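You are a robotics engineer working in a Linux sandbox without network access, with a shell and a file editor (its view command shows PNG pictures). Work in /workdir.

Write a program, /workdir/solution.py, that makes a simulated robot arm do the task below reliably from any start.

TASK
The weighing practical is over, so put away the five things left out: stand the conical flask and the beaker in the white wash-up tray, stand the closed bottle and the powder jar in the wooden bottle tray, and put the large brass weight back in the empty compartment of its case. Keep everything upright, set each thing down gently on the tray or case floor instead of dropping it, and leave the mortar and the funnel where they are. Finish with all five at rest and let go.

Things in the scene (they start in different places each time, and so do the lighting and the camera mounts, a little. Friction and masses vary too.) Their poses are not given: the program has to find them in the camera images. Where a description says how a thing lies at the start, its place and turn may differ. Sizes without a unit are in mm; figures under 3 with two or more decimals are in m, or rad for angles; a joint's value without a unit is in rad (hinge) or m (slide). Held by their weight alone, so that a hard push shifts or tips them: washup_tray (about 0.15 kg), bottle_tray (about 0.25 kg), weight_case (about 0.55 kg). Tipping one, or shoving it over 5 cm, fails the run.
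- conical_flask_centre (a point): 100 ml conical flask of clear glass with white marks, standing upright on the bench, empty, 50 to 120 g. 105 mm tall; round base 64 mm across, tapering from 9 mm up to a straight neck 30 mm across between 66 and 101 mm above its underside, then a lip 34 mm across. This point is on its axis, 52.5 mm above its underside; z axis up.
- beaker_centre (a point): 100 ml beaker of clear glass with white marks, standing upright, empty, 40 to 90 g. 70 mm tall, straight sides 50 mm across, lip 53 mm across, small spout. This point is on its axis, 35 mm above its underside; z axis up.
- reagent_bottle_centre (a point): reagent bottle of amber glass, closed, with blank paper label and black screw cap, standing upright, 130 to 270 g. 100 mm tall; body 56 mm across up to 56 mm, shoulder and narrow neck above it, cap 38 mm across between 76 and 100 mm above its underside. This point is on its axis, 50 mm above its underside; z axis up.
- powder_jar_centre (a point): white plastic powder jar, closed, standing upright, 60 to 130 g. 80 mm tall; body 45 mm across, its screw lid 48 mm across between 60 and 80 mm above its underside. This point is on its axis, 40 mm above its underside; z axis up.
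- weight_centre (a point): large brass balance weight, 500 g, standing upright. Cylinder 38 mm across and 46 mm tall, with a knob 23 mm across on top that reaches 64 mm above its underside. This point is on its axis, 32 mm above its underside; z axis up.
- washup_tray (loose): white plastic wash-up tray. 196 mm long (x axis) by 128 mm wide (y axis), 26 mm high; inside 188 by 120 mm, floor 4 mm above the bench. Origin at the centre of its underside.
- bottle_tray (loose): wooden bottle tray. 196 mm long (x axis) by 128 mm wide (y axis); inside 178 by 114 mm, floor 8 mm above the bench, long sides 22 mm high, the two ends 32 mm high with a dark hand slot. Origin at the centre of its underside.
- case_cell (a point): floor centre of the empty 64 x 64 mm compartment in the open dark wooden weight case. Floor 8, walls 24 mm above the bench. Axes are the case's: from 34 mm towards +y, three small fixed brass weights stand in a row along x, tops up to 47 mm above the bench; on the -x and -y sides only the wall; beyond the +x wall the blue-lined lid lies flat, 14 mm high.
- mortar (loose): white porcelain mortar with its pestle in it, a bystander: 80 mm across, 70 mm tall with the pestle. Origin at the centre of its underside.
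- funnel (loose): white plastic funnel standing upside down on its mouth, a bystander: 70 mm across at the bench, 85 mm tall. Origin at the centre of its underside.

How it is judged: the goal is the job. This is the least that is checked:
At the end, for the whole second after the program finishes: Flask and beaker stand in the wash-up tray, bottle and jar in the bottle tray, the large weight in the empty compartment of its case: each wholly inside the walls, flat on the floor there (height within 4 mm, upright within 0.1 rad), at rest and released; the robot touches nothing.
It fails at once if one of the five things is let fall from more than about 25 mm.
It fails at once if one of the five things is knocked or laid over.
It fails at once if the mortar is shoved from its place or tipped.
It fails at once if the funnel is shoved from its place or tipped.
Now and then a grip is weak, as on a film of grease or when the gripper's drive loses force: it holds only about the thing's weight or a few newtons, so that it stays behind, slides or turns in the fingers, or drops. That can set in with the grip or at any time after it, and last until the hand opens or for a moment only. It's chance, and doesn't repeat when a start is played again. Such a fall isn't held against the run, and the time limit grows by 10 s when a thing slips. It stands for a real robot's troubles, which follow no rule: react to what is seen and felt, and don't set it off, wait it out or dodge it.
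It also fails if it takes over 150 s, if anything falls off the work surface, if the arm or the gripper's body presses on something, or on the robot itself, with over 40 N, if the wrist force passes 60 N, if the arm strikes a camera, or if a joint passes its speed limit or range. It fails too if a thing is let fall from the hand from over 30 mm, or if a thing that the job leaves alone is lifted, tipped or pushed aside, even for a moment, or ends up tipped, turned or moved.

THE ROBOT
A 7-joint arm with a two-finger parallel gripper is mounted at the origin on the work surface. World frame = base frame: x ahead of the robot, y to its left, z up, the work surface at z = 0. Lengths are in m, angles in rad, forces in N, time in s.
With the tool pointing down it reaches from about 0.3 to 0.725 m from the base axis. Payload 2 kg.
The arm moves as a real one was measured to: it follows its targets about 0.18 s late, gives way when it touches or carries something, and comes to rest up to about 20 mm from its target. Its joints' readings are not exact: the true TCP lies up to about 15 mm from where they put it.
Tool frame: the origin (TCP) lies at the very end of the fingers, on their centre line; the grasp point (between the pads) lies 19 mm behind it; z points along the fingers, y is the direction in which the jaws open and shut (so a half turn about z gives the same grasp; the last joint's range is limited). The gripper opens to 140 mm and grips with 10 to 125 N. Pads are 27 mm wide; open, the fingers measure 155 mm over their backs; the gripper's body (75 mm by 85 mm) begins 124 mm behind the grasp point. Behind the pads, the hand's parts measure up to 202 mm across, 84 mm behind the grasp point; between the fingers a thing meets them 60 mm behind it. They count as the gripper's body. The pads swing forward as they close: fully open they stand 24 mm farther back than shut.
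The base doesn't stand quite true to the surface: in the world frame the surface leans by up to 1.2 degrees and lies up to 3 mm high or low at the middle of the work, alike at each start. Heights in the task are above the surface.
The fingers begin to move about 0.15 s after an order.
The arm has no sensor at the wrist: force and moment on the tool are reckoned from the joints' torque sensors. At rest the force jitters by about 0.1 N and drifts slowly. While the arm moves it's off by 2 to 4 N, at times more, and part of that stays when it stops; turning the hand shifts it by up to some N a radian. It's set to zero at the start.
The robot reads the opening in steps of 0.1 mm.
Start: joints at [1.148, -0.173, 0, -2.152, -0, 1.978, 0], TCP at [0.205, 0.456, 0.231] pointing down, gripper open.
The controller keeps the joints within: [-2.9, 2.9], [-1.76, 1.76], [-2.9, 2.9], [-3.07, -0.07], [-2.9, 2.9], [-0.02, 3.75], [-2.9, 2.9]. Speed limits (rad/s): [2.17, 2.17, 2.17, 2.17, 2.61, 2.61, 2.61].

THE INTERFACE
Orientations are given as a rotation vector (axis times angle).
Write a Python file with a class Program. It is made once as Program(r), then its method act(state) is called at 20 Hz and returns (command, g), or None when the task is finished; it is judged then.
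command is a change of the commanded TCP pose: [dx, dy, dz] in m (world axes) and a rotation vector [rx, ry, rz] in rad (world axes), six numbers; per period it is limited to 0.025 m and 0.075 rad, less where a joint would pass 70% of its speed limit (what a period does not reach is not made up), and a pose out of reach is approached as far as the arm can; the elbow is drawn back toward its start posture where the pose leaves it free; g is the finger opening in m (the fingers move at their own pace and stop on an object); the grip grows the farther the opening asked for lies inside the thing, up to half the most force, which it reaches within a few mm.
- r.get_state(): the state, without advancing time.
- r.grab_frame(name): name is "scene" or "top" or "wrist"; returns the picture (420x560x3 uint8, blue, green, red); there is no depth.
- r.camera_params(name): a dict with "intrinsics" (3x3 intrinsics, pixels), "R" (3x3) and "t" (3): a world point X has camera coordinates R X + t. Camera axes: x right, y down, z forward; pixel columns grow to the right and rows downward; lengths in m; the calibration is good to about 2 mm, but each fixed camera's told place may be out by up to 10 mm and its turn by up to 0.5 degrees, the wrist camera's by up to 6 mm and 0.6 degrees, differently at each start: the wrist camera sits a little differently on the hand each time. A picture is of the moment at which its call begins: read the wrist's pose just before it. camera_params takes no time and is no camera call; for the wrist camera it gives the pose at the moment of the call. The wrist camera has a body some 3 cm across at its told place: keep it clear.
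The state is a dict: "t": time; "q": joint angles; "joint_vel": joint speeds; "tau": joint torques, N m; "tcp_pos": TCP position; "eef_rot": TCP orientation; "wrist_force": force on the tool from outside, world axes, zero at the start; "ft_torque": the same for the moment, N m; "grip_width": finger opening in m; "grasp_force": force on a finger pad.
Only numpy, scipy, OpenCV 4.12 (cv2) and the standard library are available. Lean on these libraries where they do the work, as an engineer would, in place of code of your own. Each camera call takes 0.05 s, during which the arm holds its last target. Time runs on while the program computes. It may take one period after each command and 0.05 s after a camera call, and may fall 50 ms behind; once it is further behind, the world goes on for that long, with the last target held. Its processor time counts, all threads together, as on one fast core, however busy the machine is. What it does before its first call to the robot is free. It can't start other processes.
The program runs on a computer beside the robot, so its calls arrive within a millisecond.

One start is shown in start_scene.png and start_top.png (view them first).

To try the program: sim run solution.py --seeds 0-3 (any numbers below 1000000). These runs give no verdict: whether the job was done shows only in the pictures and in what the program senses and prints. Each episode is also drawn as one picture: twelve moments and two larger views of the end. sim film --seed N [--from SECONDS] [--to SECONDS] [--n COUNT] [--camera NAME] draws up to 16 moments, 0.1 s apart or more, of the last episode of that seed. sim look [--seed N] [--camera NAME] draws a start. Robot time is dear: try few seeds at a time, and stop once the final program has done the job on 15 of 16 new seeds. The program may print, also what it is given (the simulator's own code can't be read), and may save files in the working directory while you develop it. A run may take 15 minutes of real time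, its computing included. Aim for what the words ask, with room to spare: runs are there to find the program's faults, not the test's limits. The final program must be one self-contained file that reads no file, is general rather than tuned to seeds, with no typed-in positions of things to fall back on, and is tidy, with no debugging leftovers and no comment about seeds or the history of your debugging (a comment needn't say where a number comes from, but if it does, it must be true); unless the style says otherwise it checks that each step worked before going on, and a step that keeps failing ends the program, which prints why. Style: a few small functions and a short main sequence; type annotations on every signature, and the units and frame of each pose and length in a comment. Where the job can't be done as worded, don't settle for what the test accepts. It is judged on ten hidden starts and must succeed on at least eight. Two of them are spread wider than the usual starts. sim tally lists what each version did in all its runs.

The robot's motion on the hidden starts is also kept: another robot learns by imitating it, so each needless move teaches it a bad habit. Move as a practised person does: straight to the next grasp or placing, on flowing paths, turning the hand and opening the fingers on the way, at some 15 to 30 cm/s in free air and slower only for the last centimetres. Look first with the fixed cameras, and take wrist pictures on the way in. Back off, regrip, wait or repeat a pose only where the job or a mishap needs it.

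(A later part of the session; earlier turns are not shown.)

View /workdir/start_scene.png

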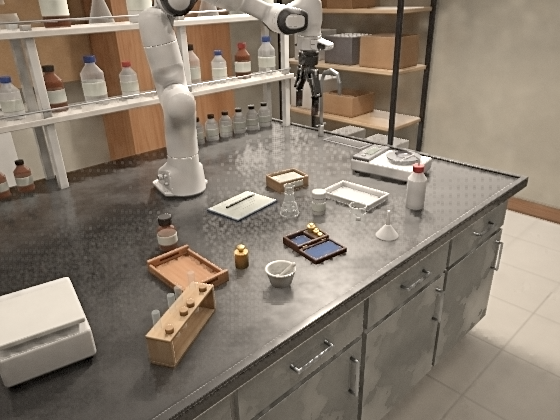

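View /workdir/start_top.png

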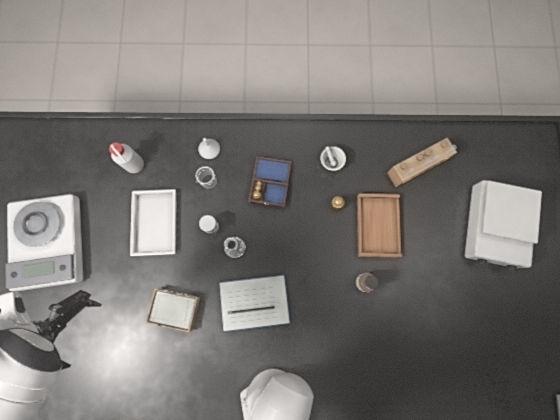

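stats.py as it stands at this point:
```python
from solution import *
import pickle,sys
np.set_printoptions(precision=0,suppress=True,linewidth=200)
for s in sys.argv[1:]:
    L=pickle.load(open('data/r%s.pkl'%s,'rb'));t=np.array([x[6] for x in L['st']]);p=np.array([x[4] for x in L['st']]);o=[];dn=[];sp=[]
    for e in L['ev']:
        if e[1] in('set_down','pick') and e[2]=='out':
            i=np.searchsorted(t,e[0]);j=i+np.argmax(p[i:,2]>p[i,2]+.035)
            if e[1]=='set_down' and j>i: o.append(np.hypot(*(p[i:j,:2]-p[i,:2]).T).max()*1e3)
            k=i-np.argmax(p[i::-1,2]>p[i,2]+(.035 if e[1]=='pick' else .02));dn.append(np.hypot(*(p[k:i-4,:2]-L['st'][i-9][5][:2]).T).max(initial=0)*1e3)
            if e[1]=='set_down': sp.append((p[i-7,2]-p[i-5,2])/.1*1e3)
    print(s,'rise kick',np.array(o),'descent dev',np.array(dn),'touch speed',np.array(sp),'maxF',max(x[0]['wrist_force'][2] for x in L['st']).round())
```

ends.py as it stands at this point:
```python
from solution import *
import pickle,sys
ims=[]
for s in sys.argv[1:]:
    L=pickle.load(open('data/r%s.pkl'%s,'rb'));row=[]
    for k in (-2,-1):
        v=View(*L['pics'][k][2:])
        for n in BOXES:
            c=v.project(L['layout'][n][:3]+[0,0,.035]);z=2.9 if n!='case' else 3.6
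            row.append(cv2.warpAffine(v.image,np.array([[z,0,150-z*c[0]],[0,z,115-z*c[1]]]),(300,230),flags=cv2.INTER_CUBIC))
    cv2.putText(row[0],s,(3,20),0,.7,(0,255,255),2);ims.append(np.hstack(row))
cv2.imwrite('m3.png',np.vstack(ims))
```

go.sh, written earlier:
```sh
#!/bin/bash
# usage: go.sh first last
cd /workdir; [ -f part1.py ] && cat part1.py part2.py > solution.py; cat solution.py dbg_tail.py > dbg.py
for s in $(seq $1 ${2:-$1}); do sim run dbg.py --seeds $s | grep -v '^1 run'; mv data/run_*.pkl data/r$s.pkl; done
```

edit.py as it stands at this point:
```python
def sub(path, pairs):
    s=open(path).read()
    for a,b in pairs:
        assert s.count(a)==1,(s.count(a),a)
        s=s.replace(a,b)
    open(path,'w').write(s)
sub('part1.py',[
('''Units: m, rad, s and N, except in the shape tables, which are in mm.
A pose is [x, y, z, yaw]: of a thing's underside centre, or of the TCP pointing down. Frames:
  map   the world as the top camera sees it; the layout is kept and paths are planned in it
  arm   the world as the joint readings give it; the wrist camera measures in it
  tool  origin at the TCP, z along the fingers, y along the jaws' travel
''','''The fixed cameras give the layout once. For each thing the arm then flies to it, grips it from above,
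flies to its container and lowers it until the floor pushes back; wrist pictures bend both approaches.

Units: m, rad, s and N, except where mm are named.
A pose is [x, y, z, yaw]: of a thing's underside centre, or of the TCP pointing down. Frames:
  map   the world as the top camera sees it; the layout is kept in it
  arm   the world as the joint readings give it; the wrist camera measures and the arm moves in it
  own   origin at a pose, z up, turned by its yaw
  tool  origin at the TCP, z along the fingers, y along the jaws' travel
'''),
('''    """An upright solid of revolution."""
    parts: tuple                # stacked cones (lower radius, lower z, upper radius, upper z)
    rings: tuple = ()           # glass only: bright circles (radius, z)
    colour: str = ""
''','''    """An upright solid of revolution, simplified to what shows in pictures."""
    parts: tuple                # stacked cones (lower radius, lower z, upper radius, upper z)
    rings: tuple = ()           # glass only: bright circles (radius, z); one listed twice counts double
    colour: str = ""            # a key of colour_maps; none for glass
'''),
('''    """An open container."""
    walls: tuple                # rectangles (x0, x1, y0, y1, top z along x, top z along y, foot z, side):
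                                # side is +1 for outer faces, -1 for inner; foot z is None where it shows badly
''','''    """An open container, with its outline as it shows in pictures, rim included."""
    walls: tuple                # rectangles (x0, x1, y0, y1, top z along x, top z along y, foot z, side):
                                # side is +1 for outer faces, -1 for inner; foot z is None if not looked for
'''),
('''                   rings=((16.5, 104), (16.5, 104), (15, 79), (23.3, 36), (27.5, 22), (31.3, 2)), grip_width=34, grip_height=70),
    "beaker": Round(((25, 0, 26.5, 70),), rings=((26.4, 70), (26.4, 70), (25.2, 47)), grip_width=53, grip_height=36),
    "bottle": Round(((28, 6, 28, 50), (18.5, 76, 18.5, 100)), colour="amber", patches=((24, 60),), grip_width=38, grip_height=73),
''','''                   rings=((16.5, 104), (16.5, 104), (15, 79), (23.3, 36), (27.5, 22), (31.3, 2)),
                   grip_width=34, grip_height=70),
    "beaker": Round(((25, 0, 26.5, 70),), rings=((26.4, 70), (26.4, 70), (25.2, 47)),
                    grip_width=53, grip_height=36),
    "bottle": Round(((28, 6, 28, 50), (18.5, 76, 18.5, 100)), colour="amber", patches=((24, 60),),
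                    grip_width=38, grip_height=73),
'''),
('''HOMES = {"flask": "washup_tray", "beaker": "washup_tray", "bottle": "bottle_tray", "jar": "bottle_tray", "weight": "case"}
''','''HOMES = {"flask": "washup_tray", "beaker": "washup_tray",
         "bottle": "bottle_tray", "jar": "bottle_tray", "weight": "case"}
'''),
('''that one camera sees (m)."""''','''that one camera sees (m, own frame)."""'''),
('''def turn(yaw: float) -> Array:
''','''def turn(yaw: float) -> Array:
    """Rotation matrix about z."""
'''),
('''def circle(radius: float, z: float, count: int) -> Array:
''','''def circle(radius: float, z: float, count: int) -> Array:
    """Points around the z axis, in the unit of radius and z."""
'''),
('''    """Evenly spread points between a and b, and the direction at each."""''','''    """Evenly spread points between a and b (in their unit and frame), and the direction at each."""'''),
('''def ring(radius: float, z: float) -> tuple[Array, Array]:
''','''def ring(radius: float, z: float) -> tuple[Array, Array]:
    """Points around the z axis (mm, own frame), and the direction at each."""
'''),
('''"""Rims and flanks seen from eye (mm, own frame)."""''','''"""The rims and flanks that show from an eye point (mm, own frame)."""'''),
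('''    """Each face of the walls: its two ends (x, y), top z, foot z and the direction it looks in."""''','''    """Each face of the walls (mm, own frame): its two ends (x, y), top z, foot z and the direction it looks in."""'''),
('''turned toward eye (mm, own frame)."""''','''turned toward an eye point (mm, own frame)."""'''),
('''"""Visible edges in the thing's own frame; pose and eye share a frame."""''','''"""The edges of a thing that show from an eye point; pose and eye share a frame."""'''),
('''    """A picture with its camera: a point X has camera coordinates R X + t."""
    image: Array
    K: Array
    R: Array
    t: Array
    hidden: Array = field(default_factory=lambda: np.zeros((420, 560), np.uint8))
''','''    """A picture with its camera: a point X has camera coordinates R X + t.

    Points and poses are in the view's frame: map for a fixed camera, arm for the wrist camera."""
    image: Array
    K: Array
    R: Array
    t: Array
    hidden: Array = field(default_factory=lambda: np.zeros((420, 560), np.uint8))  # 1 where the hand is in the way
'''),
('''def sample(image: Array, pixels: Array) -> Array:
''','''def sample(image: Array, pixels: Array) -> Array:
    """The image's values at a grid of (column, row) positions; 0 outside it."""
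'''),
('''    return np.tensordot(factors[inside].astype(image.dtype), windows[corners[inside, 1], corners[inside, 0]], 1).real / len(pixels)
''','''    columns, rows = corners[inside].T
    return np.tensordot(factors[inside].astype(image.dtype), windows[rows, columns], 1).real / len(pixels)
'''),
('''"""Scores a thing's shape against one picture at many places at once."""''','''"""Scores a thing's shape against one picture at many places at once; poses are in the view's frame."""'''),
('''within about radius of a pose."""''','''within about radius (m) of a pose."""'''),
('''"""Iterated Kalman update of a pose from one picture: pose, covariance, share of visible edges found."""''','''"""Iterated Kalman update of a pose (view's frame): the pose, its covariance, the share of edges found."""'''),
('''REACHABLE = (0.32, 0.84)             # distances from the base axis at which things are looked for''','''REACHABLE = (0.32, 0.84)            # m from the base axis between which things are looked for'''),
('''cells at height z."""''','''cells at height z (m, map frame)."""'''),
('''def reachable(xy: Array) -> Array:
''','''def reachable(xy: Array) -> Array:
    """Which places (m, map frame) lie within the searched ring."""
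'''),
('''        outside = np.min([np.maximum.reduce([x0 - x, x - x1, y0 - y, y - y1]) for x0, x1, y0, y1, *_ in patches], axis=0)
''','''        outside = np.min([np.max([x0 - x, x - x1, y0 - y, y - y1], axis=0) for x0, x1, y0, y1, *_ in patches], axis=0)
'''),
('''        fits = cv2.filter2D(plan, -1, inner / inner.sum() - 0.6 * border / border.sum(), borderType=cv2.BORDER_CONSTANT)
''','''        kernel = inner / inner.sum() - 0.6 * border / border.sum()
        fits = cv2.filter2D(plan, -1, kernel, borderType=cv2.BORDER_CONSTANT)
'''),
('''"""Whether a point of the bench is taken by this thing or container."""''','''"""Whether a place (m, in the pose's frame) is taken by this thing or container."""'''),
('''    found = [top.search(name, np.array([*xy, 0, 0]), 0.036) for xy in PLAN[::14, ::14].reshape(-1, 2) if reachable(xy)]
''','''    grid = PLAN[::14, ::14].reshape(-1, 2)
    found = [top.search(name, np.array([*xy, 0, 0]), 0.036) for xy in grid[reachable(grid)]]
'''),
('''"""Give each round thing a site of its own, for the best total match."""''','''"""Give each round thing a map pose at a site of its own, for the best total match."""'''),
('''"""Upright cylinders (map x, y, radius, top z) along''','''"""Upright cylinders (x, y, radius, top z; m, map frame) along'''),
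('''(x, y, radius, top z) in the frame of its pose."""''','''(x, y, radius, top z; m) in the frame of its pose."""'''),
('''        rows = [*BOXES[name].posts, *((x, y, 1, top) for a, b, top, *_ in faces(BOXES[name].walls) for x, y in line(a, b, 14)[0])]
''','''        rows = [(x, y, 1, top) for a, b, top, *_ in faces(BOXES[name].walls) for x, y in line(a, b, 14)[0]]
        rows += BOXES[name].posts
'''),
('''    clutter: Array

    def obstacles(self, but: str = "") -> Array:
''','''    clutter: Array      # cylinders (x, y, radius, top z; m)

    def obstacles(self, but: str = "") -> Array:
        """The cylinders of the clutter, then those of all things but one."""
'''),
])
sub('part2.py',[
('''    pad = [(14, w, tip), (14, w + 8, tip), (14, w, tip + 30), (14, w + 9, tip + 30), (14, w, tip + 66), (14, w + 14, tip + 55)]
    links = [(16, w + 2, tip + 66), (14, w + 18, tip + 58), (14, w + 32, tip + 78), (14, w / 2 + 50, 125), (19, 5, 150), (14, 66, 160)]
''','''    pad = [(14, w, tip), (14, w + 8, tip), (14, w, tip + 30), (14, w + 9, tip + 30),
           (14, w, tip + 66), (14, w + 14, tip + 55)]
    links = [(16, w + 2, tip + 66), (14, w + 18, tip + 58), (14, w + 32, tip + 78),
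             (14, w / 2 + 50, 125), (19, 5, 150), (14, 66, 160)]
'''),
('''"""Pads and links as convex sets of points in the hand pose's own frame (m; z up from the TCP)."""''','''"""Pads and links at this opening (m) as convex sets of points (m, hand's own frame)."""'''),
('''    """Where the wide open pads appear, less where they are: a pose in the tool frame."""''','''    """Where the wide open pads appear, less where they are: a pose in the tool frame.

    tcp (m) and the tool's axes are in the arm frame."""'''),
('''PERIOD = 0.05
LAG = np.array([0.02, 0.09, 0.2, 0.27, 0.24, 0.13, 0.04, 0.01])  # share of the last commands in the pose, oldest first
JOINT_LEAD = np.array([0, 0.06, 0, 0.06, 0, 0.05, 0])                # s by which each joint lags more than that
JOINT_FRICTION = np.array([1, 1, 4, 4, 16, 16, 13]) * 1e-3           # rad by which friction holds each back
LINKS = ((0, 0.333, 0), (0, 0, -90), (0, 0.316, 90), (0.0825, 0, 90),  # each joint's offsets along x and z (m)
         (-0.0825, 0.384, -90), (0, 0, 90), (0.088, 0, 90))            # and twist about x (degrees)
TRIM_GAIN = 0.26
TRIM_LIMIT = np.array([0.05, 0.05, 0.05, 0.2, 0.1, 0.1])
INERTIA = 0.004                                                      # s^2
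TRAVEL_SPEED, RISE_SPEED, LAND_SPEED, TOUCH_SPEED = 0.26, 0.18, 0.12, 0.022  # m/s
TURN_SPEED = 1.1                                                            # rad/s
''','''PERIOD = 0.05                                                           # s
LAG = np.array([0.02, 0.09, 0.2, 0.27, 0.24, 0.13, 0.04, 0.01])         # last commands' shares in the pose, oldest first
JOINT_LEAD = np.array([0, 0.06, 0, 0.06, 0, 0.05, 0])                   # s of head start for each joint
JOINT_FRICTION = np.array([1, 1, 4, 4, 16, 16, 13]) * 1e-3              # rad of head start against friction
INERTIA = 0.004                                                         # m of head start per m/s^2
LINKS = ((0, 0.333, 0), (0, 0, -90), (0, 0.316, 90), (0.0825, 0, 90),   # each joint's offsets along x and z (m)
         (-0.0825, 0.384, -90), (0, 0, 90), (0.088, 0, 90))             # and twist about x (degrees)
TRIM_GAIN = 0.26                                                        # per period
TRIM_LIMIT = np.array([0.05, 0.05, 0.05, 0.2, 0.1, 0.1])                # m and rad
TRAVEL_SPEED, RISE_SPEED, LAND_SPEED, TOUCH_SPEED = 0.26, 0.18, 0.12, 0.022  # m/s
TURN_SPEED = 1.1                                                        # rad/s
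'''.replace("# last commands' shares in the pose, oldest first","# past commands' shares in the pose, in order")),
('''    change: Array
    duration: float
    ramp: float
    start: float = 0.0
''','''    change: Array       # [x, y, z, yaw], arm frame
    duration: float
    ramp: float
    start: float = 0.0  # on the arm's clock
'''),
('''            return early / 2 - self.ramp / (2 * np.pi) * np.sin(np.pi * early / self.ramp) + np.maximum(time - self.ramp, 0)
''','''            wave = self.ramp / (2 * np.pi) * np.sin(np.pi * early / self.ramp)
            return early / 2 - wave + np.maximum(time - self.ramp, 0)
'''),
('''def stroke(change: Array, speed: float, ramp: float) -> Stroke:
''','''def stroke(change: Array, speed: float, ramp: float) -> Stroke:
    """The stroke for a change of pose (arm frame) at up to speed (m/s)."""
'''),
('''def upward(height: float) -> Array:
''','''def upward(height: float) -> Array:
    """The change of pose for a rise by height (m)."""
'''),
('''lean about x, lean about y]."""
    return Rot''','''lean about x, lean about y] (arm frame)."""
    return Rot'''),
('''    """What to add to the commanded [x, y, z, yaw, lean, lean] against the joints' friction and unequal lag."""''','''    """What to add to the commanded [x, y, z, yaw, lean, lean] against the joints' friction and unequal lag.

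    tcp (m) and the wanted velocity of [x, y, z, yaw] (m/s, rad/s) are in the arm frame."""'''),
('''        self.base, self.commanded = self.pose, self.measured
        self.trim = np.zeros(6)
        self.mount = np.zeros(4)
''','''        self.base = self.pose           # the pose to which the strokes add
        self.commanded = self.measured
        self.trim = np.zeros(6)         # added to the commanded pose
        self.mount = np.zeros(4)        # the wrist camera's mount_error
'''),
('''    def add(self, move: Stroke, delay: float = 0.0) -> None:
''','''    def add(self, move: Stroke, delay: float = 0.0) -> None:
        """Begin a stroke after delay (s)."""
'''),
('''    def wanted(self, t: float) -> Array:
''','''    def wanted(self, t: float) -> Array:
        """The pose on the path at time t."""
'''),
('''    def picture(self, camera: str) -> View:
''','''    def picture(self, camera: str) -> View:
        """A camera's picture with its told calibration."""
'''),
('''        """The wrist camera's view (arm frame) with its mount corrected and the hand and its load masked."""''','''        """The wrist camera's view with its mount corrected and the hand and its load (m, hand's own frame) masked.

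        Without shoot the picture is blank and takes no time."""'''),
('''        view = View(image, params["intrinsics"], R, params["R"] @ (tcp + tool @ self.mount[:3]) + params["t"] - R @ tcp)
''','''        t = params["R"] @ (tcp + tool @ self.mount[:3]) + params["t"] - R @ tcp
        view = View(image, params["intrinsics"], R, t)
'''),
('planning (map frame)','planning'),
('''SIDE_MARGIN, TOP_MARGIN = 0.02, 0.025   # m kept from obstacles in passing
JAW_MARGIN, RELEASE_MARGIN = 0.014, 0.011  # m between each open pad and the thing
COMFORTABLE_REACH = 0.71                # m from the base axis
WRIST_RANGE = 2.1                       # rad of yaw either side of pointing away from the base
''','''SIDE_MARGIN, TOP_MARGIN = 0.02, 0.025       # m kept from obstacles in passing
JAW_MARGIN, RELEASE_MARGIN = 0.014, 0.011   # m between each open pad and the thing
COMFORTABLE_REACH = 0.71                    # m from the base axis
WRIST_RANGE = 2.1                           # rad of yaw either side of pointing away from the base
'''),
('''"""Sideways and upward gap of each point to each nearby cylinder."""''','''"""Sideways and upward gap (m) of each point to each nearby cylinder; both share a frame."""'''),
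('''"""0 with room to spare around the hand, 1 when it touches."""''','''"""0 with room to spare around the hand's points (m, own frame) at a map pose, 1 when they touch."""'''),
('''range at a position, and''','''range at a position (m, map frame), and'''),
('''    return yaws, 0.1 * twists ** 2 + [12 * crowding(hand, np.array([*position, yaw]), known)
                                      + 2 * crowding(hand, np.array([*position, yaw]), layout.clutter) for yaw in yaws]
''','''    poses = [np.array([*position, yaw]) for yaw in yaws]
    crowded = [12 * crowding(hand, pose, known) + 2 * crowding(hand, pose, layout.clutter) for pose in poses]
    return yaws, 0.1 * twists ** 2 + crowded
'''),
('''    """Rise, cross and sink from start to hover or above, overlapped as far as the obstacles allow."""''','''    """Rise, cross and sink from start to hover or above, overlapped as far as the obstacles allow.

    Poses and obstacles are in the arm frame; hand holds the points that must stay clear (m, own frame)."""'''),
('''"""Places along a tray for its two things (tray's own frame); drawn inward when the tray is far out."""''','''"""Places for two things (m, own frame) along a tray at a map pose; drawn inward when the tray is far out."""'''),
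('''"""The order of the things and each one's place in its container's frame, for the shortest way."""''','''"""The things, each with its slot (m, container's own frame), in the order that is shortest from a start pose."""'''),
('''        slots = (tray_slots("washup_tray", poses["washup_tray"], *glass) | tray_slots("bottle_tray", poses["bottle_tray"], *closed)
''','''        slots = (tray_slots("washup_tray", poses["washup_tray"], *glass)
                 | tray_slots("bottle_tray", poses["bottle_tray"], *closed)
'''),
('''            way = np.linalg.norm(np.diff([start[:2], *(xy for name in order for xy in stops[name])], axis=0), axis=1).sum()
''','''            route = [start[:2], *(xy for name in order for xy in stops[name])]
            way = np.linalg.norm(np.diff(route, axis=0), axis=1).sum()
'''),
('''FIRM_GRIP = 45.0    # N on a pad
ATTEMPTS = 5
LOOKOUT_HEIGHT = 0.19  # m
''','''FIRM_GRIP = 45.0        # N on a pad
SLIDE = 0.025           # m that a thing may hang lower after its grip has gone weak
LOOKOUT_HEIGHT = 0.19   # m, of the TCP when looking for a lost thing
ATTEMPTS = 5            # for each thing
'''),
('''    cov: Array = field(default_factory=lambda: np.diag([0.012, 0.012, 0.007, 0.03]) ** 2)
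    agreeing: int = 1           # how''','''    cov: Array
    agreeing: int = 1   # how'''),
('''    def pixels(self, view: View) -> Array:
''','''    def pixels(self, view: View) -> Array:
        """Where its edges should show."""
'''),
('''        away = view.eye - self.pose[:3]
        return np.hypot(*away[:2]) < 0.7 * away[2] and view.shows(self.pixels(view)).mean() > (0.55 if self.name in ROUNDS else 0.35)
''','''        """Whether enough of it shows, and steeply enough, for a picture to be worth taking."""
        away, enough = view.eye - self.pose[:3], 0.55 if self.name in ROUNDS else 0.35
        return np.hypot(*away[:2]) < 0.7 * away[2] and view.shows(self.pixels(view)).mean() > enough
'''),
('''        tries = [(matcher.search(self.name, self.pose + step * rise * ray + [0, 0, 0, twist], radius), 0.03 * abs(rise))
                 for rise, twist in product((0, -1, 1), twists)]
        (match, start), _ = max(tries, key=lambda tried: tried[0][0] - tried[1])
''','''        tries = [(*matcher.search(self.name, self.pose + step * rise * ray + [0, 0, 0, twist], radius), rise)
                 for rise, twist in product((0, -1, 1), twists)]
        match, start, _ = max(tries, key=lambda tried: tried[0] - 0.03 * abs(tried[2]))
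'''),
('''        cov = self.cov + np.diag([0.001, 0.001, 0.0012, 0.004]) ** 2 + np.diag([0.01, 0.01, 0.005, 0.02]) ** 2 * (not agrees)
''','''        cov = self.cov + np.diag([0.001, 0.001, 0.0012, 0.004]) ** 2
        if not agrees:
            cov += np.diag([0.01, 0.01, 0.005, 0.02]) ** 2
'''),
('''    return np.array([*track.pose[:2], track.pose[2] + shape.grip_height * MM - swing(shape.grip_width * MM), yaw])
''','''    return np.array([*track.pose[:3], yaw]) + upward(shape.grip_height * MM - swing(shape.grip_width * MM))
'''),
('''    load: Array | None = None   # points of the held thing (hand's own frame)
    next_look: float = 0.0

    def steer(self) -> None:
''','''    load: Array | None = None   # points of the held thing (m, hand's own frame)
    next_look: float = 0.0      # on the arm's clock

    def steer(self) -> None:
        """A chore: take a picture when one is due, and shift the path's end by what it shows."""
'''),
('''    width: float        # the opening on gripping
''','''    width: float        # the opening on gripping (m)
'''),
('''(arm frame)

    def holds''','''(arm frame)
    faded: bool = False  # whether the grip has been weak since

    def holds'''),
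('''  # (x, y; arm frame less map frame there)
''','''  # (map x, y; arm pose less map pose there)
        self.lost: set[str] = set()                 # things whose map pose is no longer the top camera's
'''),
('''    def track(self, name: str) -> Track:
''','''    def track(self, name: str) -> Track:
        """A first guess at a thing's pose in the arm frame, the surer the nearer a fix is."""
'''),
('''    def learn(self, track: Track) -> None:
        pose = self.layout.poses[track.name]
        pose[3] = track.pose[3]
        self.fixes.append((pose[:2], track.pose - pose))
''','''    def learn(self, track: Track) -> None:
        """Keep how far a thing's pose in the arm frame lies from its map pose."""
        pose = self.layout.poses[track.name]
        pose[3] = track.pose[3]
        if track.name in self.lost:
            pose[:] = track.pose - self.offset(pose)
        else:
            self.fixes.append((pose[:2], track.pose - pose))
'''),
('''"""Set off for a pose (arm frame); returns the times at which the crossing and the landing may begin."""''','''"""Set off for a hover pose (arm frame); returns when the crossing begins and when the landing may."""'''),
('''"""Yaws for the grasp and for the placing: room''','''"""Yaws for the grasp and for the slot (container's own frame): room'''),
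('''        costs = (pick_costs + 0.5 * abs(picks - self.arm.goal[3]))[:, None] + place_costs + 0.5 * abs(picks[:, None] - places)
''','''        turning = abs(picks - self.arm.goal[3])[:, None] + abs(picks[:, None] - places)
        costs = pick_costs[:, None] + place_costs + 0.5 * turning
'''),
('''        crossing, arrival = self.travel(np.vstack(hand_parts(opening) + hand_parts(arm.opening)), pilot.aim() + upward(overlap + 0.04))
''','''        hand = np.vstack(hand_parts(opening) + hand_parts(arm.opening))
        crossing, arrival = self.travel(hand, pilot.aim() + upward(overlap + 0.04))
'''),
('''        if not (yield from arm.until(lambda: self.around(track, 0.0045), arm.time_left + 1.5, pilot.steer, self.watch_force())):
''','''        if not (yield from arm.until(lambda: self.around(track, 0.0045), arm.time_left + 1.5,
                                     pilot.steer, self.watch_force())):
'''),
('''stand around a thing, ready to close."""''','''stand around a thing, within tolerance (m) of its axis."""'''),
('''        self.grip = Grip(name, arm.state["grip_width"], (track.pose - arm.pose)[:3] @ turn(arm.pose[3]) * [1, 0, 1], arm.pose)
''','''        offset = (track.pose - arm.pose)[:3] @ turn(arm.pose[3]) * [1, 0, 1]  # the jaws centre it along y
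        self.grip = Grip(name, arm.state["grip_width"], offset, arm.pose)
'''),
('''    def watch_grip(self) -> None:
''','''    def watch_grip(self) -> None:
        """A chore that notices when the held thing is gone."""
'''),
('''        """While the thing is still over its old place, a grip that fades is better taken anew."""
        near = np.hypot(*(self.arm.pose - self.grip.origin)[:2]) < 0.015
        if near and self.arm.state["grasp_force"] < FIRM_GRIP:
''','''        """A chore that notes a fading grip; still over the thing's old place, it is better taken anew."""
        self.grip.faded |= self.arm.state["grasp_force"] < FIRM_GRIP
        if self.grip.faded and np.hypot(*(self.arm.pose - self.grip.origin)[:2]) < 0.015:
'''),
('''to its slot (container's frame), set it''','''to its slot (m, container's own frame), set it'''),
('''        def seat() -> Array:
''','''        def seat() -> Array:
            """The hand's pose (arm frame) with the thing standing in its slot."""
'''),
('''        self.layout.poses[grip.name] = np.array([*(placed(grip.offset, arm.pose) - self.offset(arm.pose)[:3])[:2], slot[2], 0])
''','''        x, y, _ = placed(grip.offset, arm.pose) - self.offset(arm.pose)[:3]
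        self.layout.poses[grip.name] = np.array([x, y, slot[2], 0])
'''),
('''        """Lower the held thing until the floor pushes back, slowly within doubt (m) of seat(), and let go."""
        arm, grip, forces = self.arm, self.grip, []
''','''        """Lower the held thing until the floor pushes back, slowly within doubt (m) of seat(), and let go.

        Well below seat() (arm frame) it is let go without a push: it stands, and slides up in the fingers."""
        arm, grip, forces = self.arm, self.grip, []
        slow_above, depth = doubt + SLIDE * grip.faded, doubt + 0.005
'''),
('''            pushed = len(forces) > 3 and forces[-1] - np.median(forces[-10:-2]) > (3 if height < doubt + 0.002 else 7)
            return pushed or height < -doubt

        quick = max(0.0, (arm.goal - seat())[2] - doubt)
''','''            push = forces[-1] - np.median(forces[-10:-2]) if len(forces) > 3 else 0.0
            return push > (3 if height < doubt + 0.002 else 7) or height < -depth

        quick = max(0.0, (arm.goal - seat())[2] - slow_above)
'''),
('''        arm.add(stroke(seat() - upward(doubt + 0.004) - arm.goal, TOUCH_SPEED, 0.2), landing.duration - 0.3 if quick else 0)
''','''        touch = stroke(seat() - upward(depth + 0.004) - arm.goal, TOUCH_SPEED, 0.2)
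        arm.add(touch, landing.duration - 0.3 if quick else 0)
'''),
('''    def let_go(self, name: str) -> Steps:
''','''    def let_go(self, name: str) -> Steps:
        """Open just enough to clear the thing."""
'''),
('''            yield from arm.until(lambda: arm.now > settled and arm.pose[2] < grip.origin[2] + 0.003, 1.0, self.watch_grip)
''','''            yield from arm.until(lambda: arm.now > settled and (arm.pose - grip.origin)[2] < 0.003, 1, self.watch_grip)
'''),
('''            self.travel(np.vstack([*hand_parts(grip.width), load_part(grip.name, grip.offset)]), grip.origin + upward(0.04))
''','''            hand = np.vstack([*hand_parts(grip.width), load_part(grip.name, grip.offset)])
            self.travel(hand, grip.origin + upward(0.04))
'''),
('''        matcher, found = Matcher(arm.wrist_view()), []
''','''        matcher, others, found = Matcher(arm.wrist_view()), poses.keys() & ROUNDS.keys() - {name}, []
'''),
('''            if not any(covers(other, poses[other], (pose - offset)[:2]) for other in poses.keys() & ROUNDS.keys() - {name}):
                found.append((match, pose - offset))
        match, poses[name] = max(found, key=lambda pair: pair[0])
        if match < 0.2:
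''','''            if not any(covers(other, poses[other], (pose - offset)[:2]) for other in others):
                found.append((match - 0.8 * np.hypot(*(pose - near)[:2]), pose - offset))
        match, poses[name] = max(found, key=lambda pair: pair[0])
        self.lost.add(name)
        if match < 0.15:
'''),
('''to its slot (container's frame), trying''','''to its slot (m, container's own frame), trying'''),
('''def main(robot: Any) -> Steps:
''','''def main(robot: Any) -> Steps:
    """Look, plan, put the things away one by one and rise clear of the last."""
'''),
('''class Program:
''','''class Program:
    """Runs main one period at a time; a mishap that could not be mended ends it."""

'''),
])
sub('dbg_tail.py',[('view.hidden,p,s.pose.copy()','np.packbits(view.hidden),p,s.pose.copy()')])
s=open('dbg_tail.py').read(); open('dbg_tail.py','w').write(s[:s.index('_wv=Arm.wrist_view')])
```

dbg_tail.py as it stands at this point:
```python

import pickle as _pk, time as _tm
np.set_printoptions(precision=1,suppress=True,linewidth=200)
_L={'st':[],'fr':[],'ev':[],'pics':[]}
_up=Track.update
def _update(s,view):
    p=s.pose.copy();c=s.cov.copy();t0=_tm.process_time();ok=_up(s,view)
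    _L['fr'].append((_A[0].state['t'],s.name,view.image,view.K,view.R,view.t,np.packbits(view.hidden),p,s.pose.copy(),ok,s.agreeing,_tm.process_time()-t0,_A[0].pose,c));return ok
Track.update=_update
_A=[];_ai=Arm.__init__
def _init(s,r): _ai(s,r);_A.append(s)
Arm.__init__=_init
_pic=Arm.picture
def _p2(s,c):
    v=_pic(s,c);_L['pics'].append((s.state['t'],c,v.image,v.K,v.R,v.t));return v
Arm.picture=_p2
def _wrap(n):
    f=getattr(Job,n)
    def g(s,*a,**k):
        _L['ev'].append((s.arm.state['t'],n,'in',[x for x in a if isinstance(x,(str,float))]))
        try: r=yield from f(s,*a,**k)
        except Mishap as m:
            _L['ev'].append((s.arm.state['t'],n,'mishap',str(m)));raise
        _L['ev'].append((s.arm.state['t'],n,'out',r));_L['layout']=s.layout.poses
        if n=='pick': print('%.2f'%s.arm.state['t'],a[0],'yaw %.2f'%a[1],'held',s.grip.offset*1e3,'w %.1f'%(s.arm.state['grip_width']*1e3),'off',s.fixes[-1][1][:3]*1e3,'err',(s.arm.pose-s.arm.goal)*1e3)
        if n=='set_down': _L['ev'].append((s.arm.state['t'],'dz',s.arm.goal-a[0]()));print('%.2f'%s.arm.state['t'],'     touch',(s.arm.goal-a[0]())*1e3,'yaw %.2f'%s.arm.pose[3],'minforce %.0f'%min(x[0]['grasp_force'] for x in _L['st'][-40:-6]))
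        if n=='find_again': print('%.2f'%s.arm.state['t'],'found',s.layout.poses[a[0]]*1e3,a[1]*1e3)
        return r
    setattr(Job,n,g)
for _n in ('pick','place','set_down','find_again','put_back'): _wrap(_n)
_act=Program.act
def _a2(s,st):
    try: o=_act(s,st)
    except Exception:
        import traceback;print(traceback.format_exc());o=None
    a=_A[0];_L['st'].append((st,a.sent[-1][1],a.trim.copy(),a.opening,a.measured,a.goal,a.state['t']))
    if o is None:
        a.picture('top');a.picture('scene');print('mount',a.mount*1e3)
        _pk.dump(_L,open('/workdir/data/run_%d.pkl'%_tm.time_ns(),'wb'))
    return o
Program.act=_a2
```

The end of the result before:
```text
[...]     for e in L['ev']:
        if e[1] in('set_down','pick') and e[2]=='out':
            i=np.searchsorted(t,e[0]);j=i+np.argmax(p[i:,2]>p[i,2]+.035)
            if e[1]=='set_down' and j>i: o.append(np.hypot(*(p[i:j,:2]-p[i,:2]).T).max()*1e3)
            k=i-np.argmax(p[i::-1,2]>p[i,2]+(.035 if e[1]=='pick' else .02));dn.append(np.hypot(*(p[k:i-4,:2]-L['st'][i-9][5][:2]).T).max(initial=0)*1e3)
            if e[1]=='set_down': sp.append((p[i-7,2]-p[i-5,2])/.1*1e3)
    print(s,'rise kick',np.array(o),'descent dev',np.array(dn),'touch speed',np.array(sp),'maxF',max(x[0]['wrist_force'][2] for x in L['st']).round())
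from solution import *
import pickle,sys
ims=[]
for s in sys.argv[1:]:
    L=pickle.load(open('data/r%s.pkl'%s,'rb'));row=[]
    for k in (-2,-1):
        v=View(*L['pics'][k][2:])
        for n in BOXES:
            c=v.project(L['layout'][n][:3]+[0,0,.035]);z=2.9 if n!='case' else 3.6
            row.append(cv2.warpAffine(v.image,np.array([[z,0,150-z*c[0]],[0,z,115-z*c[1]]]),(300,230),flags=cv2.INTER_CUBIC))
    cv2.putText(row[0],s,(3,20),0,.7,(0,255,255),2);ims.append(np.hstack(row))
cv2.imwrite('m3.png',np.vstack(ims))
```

```bash
cd /workdir && sed -n 441p part2.py; python3 - <<'EOF'
s=open('dbg_tail.py').read()
s=s.replace("        _L['ev'].append((s.arm.state['t'],n,'in'","        if n=='set_down' and s.grip.faded: print('faded')\n        _L['ev'].append((s.arm.state['t'],n,'in'")
open('dbg_tail.py','w').write(s)
EOF
./go.sh 19 21; python3 stats.py 14 15 16 19 20 21; python3 ends.py 19 20 21
```

```text
        """Yaws for the grasp and for the slot (container's own frame): room for the hand first, little turning second."""
seed 19: ran (39.19 s, 1.09 s of it while the program computed)
  peaks (forces smoothed over 0.04 s; joint_speed as a share of its limit): {'wrist_N': 10.88, 'joint_speed': 0.57}
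  printed:
    5.04 weight yaw 1.21 held [  1.2  -0.  -27.4] w 34.0 off [  0.4 -17.    8.9] err [-0.4 -1.1  3.4  0.5]
    9.74      touch [ 2.2 -2.  -2.   2.5] yaw 1.36 minforce 64
    13.14 jar yaw 0.40 held [  0.4  -0.  -47.4] w 45.5 off [ -6.8 -19.3   1.4] err [-0.4 -0.1  4.3  3.6]
    17.94      touch [ 2.6 -2.  -2.7  3.1] yaw 0.43 minforce 62
    21.74 flask yaw 0.46 held [  1.3   0.  -73.3] w 28.7 off [ -2.6 -21.4   5.6] err [-1.  -1.   4.   0.3]
    24.69      touch [ 1.4 -0.3  4.2 -0.6] yaw 0.47 minforce 61
    27.94 beaker yaw 1.00 held [  2.4   0.  -38.5] w 48.2 off [ -2.4 -22.8   4. ] err [-1.1 -2.1  4.9  2.5]
    31.09      touch [ 0.6 -0.4  4.6 -0.3] yaw 0.31 minforce 62
    34.04 bottle yaw 0.38 held [  1.4  -0.  -73.4] w 35.1 off [  3.2 -19.4   4.5] err [-1.8  0.9  1.3  1.8]
    36.84      touch [-0.1  0.9 -3.8  2.4] yaw 0.36 minforce 63
    mount [ 2.7  3.4 -1.6  3.8]
seed 19 drawn, picture: /workdir/pics/film_46_19.png
seed 20: ran (38.32 s, 1.12 s of it while the program computed)
  peaks (forces smoothed over 0.04 s; joint_speed as a share of its limit): {'wrist_N': 7.39, 'joint_speed': 0.45}
  printed:
    5.05 flask yaw 1.05 held [ -0.1  -0.  -71.7] w 29.1 off [13.7  1.7  5.4] err [-1.3  0.9  2.4 -0.9]
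    7.70      touch [2.1 0.3 2.  1.7] yaw 1.02 minforce 59
    10.95 jar yaw 0.26 held [  2.    0.  -46.3] w 45.6 off [14.2  4.2  4.9] err [-1.4 -2.3  3.1 -6.7]
    15.65      touch [ 0.7  0.1 -8.2 -0.3] yaw 0.16 minforce 62
    18.40 bottle yaw 0.09 held [  1.4  -0.  -74.3] w 34.9 off [ 7.4 -2.9  3.4] err [-1.4  0.6  2.3  0.4]
    22.05      touch [ 0.8 -0.1 -0.8  1.4] yaw 0.09 minforce 62
    25.30 weight yaw -0.40 held [  1.2  -0.  -28.8] w 34.4 off [ 6.8  0.8 -0.3] err [-0.6  1.6  4.8  2. ]
    28.75      touch [ 2.6 -0.5 -4.3  0.2] yaw -1.21 minforce 63
    32.15 beaker yaw -0.16 held [  1.4   0.  -35.9] w 48.2 off [7.7 1.  3.9] err [-1.5 -0.4  2.2  3.3]
    35.95      touch [2.3 2.  2.5 0.5] yaw 0.06 minforce 62
    mount [ 0.7  0.4 -3.9  4.7]
seed 20 drawn, picture: /workdir/pics/film_47_20.png
seed 21: ran (39.43 s, 1.07 s of it while the program computed)
  peaks (forces smoothed over 0.04 s; joint_speed as a share of its limit): {'wrist_N': 8.37, 'joint_speed': 0.59}
  printed:
    4.53 jar yaw 0.50 held [  0.2   0.  -46.8] w 45.7 off [  1.  -15.1   4.1] err [ 0.4 -1.   3.7 -0.3]
    8.28      touch [ 3.4  1.4  9.7 -1.7] yaw 0.15 minforce 62
    11.18 bottle yaw 0.11 held [  1.4  -0.  -73.2] w 35.0 off [ -5.1 -17.6   2.5] err [-1.4  0.   1.2 -2.1]
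    14.12      touch [ 2.  -1.3 15.6  2.4] yaw -0.00 minforce 63
    17.38 flask yaw 0.05 held [  2.1  -0.  -72.9] w 28.8 off [ -1.1 -17.7   5.6] err [-2.1  0.5  3.7  0.7]
    21.77      touch [ 4.8 -0.7  2.1 -0.8] yaw 0.08 minforce 61
    25.02 beaker yaw 0.15 held [  1.9  -0.  -37.3] w 49.0 off [ -2.7 -17.6   0.8] err [-2.2  1.7  3.6  0.4]
    28.48      touch [ 1.  -1.   0.7  0.1] yaw -0.02 minforce 62
    31.98 weight yaw 1.39 held [ -1.3  -0.  -28.4] w 34.3 off [ -5.2 -19.9   1.2] err [-0.5  1.4  4.4  0.1]
    37.08      touch [ 2.  -1.9  1.1  2.4] yaw 1.38 minforce 64
    mount [-0.7 -0.3 -3.1  2.2]
seed 21 drawn, picture: /workdir/pics/film_48_21.png
14 rise kick [4. 8. 4. 4. 2. 3.] descent dev [3. 8. 7. 6. 4. 7. 5. 3. 9. 6. 6. 3.] touch speed [42. 13. 24. 21. 26. 20.] maxF 14.0
15 rise kick [3. 4. 3. 2. 3.] descent dev [3. 8. 6. 3. 7. 4. 2. 3. 8. 5.] touch speed [23. 34.  6.  7. 26.] maxF 13.0
16 rise kick [4. 6. 6. 5. 4. 4.] descent dev [4. 6. 5. 8. 3. 5. 5. 7. 5. 6. 5. 7.] touch speed [35. 22. 10. 10.  7. 44.] maxF 18.0
19 rise kick [5. 3. 2. 1. 1.] descent dev [4. 5. 3. 4. 3. 1. 4. 2. 6. 5.] touch speed [32. 19.  1. 20. 34.] maxF 9.0
20 rise kick [2. 3. 4. 3. 2.] descent dev [3. 5. 4. 2. 8. 2. 5. 4. 6. 4.] touch speed [19. 25. 17. 36.  6.] maxF 11.0
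21 rise kick [6. 7. 4. 4. 5.] descent dev [2. 4. 5. 6. 6. 5. 4. 4. 4. 3.] touch speed [31. 68.  8. 30. 27.] maxF 19.0
```

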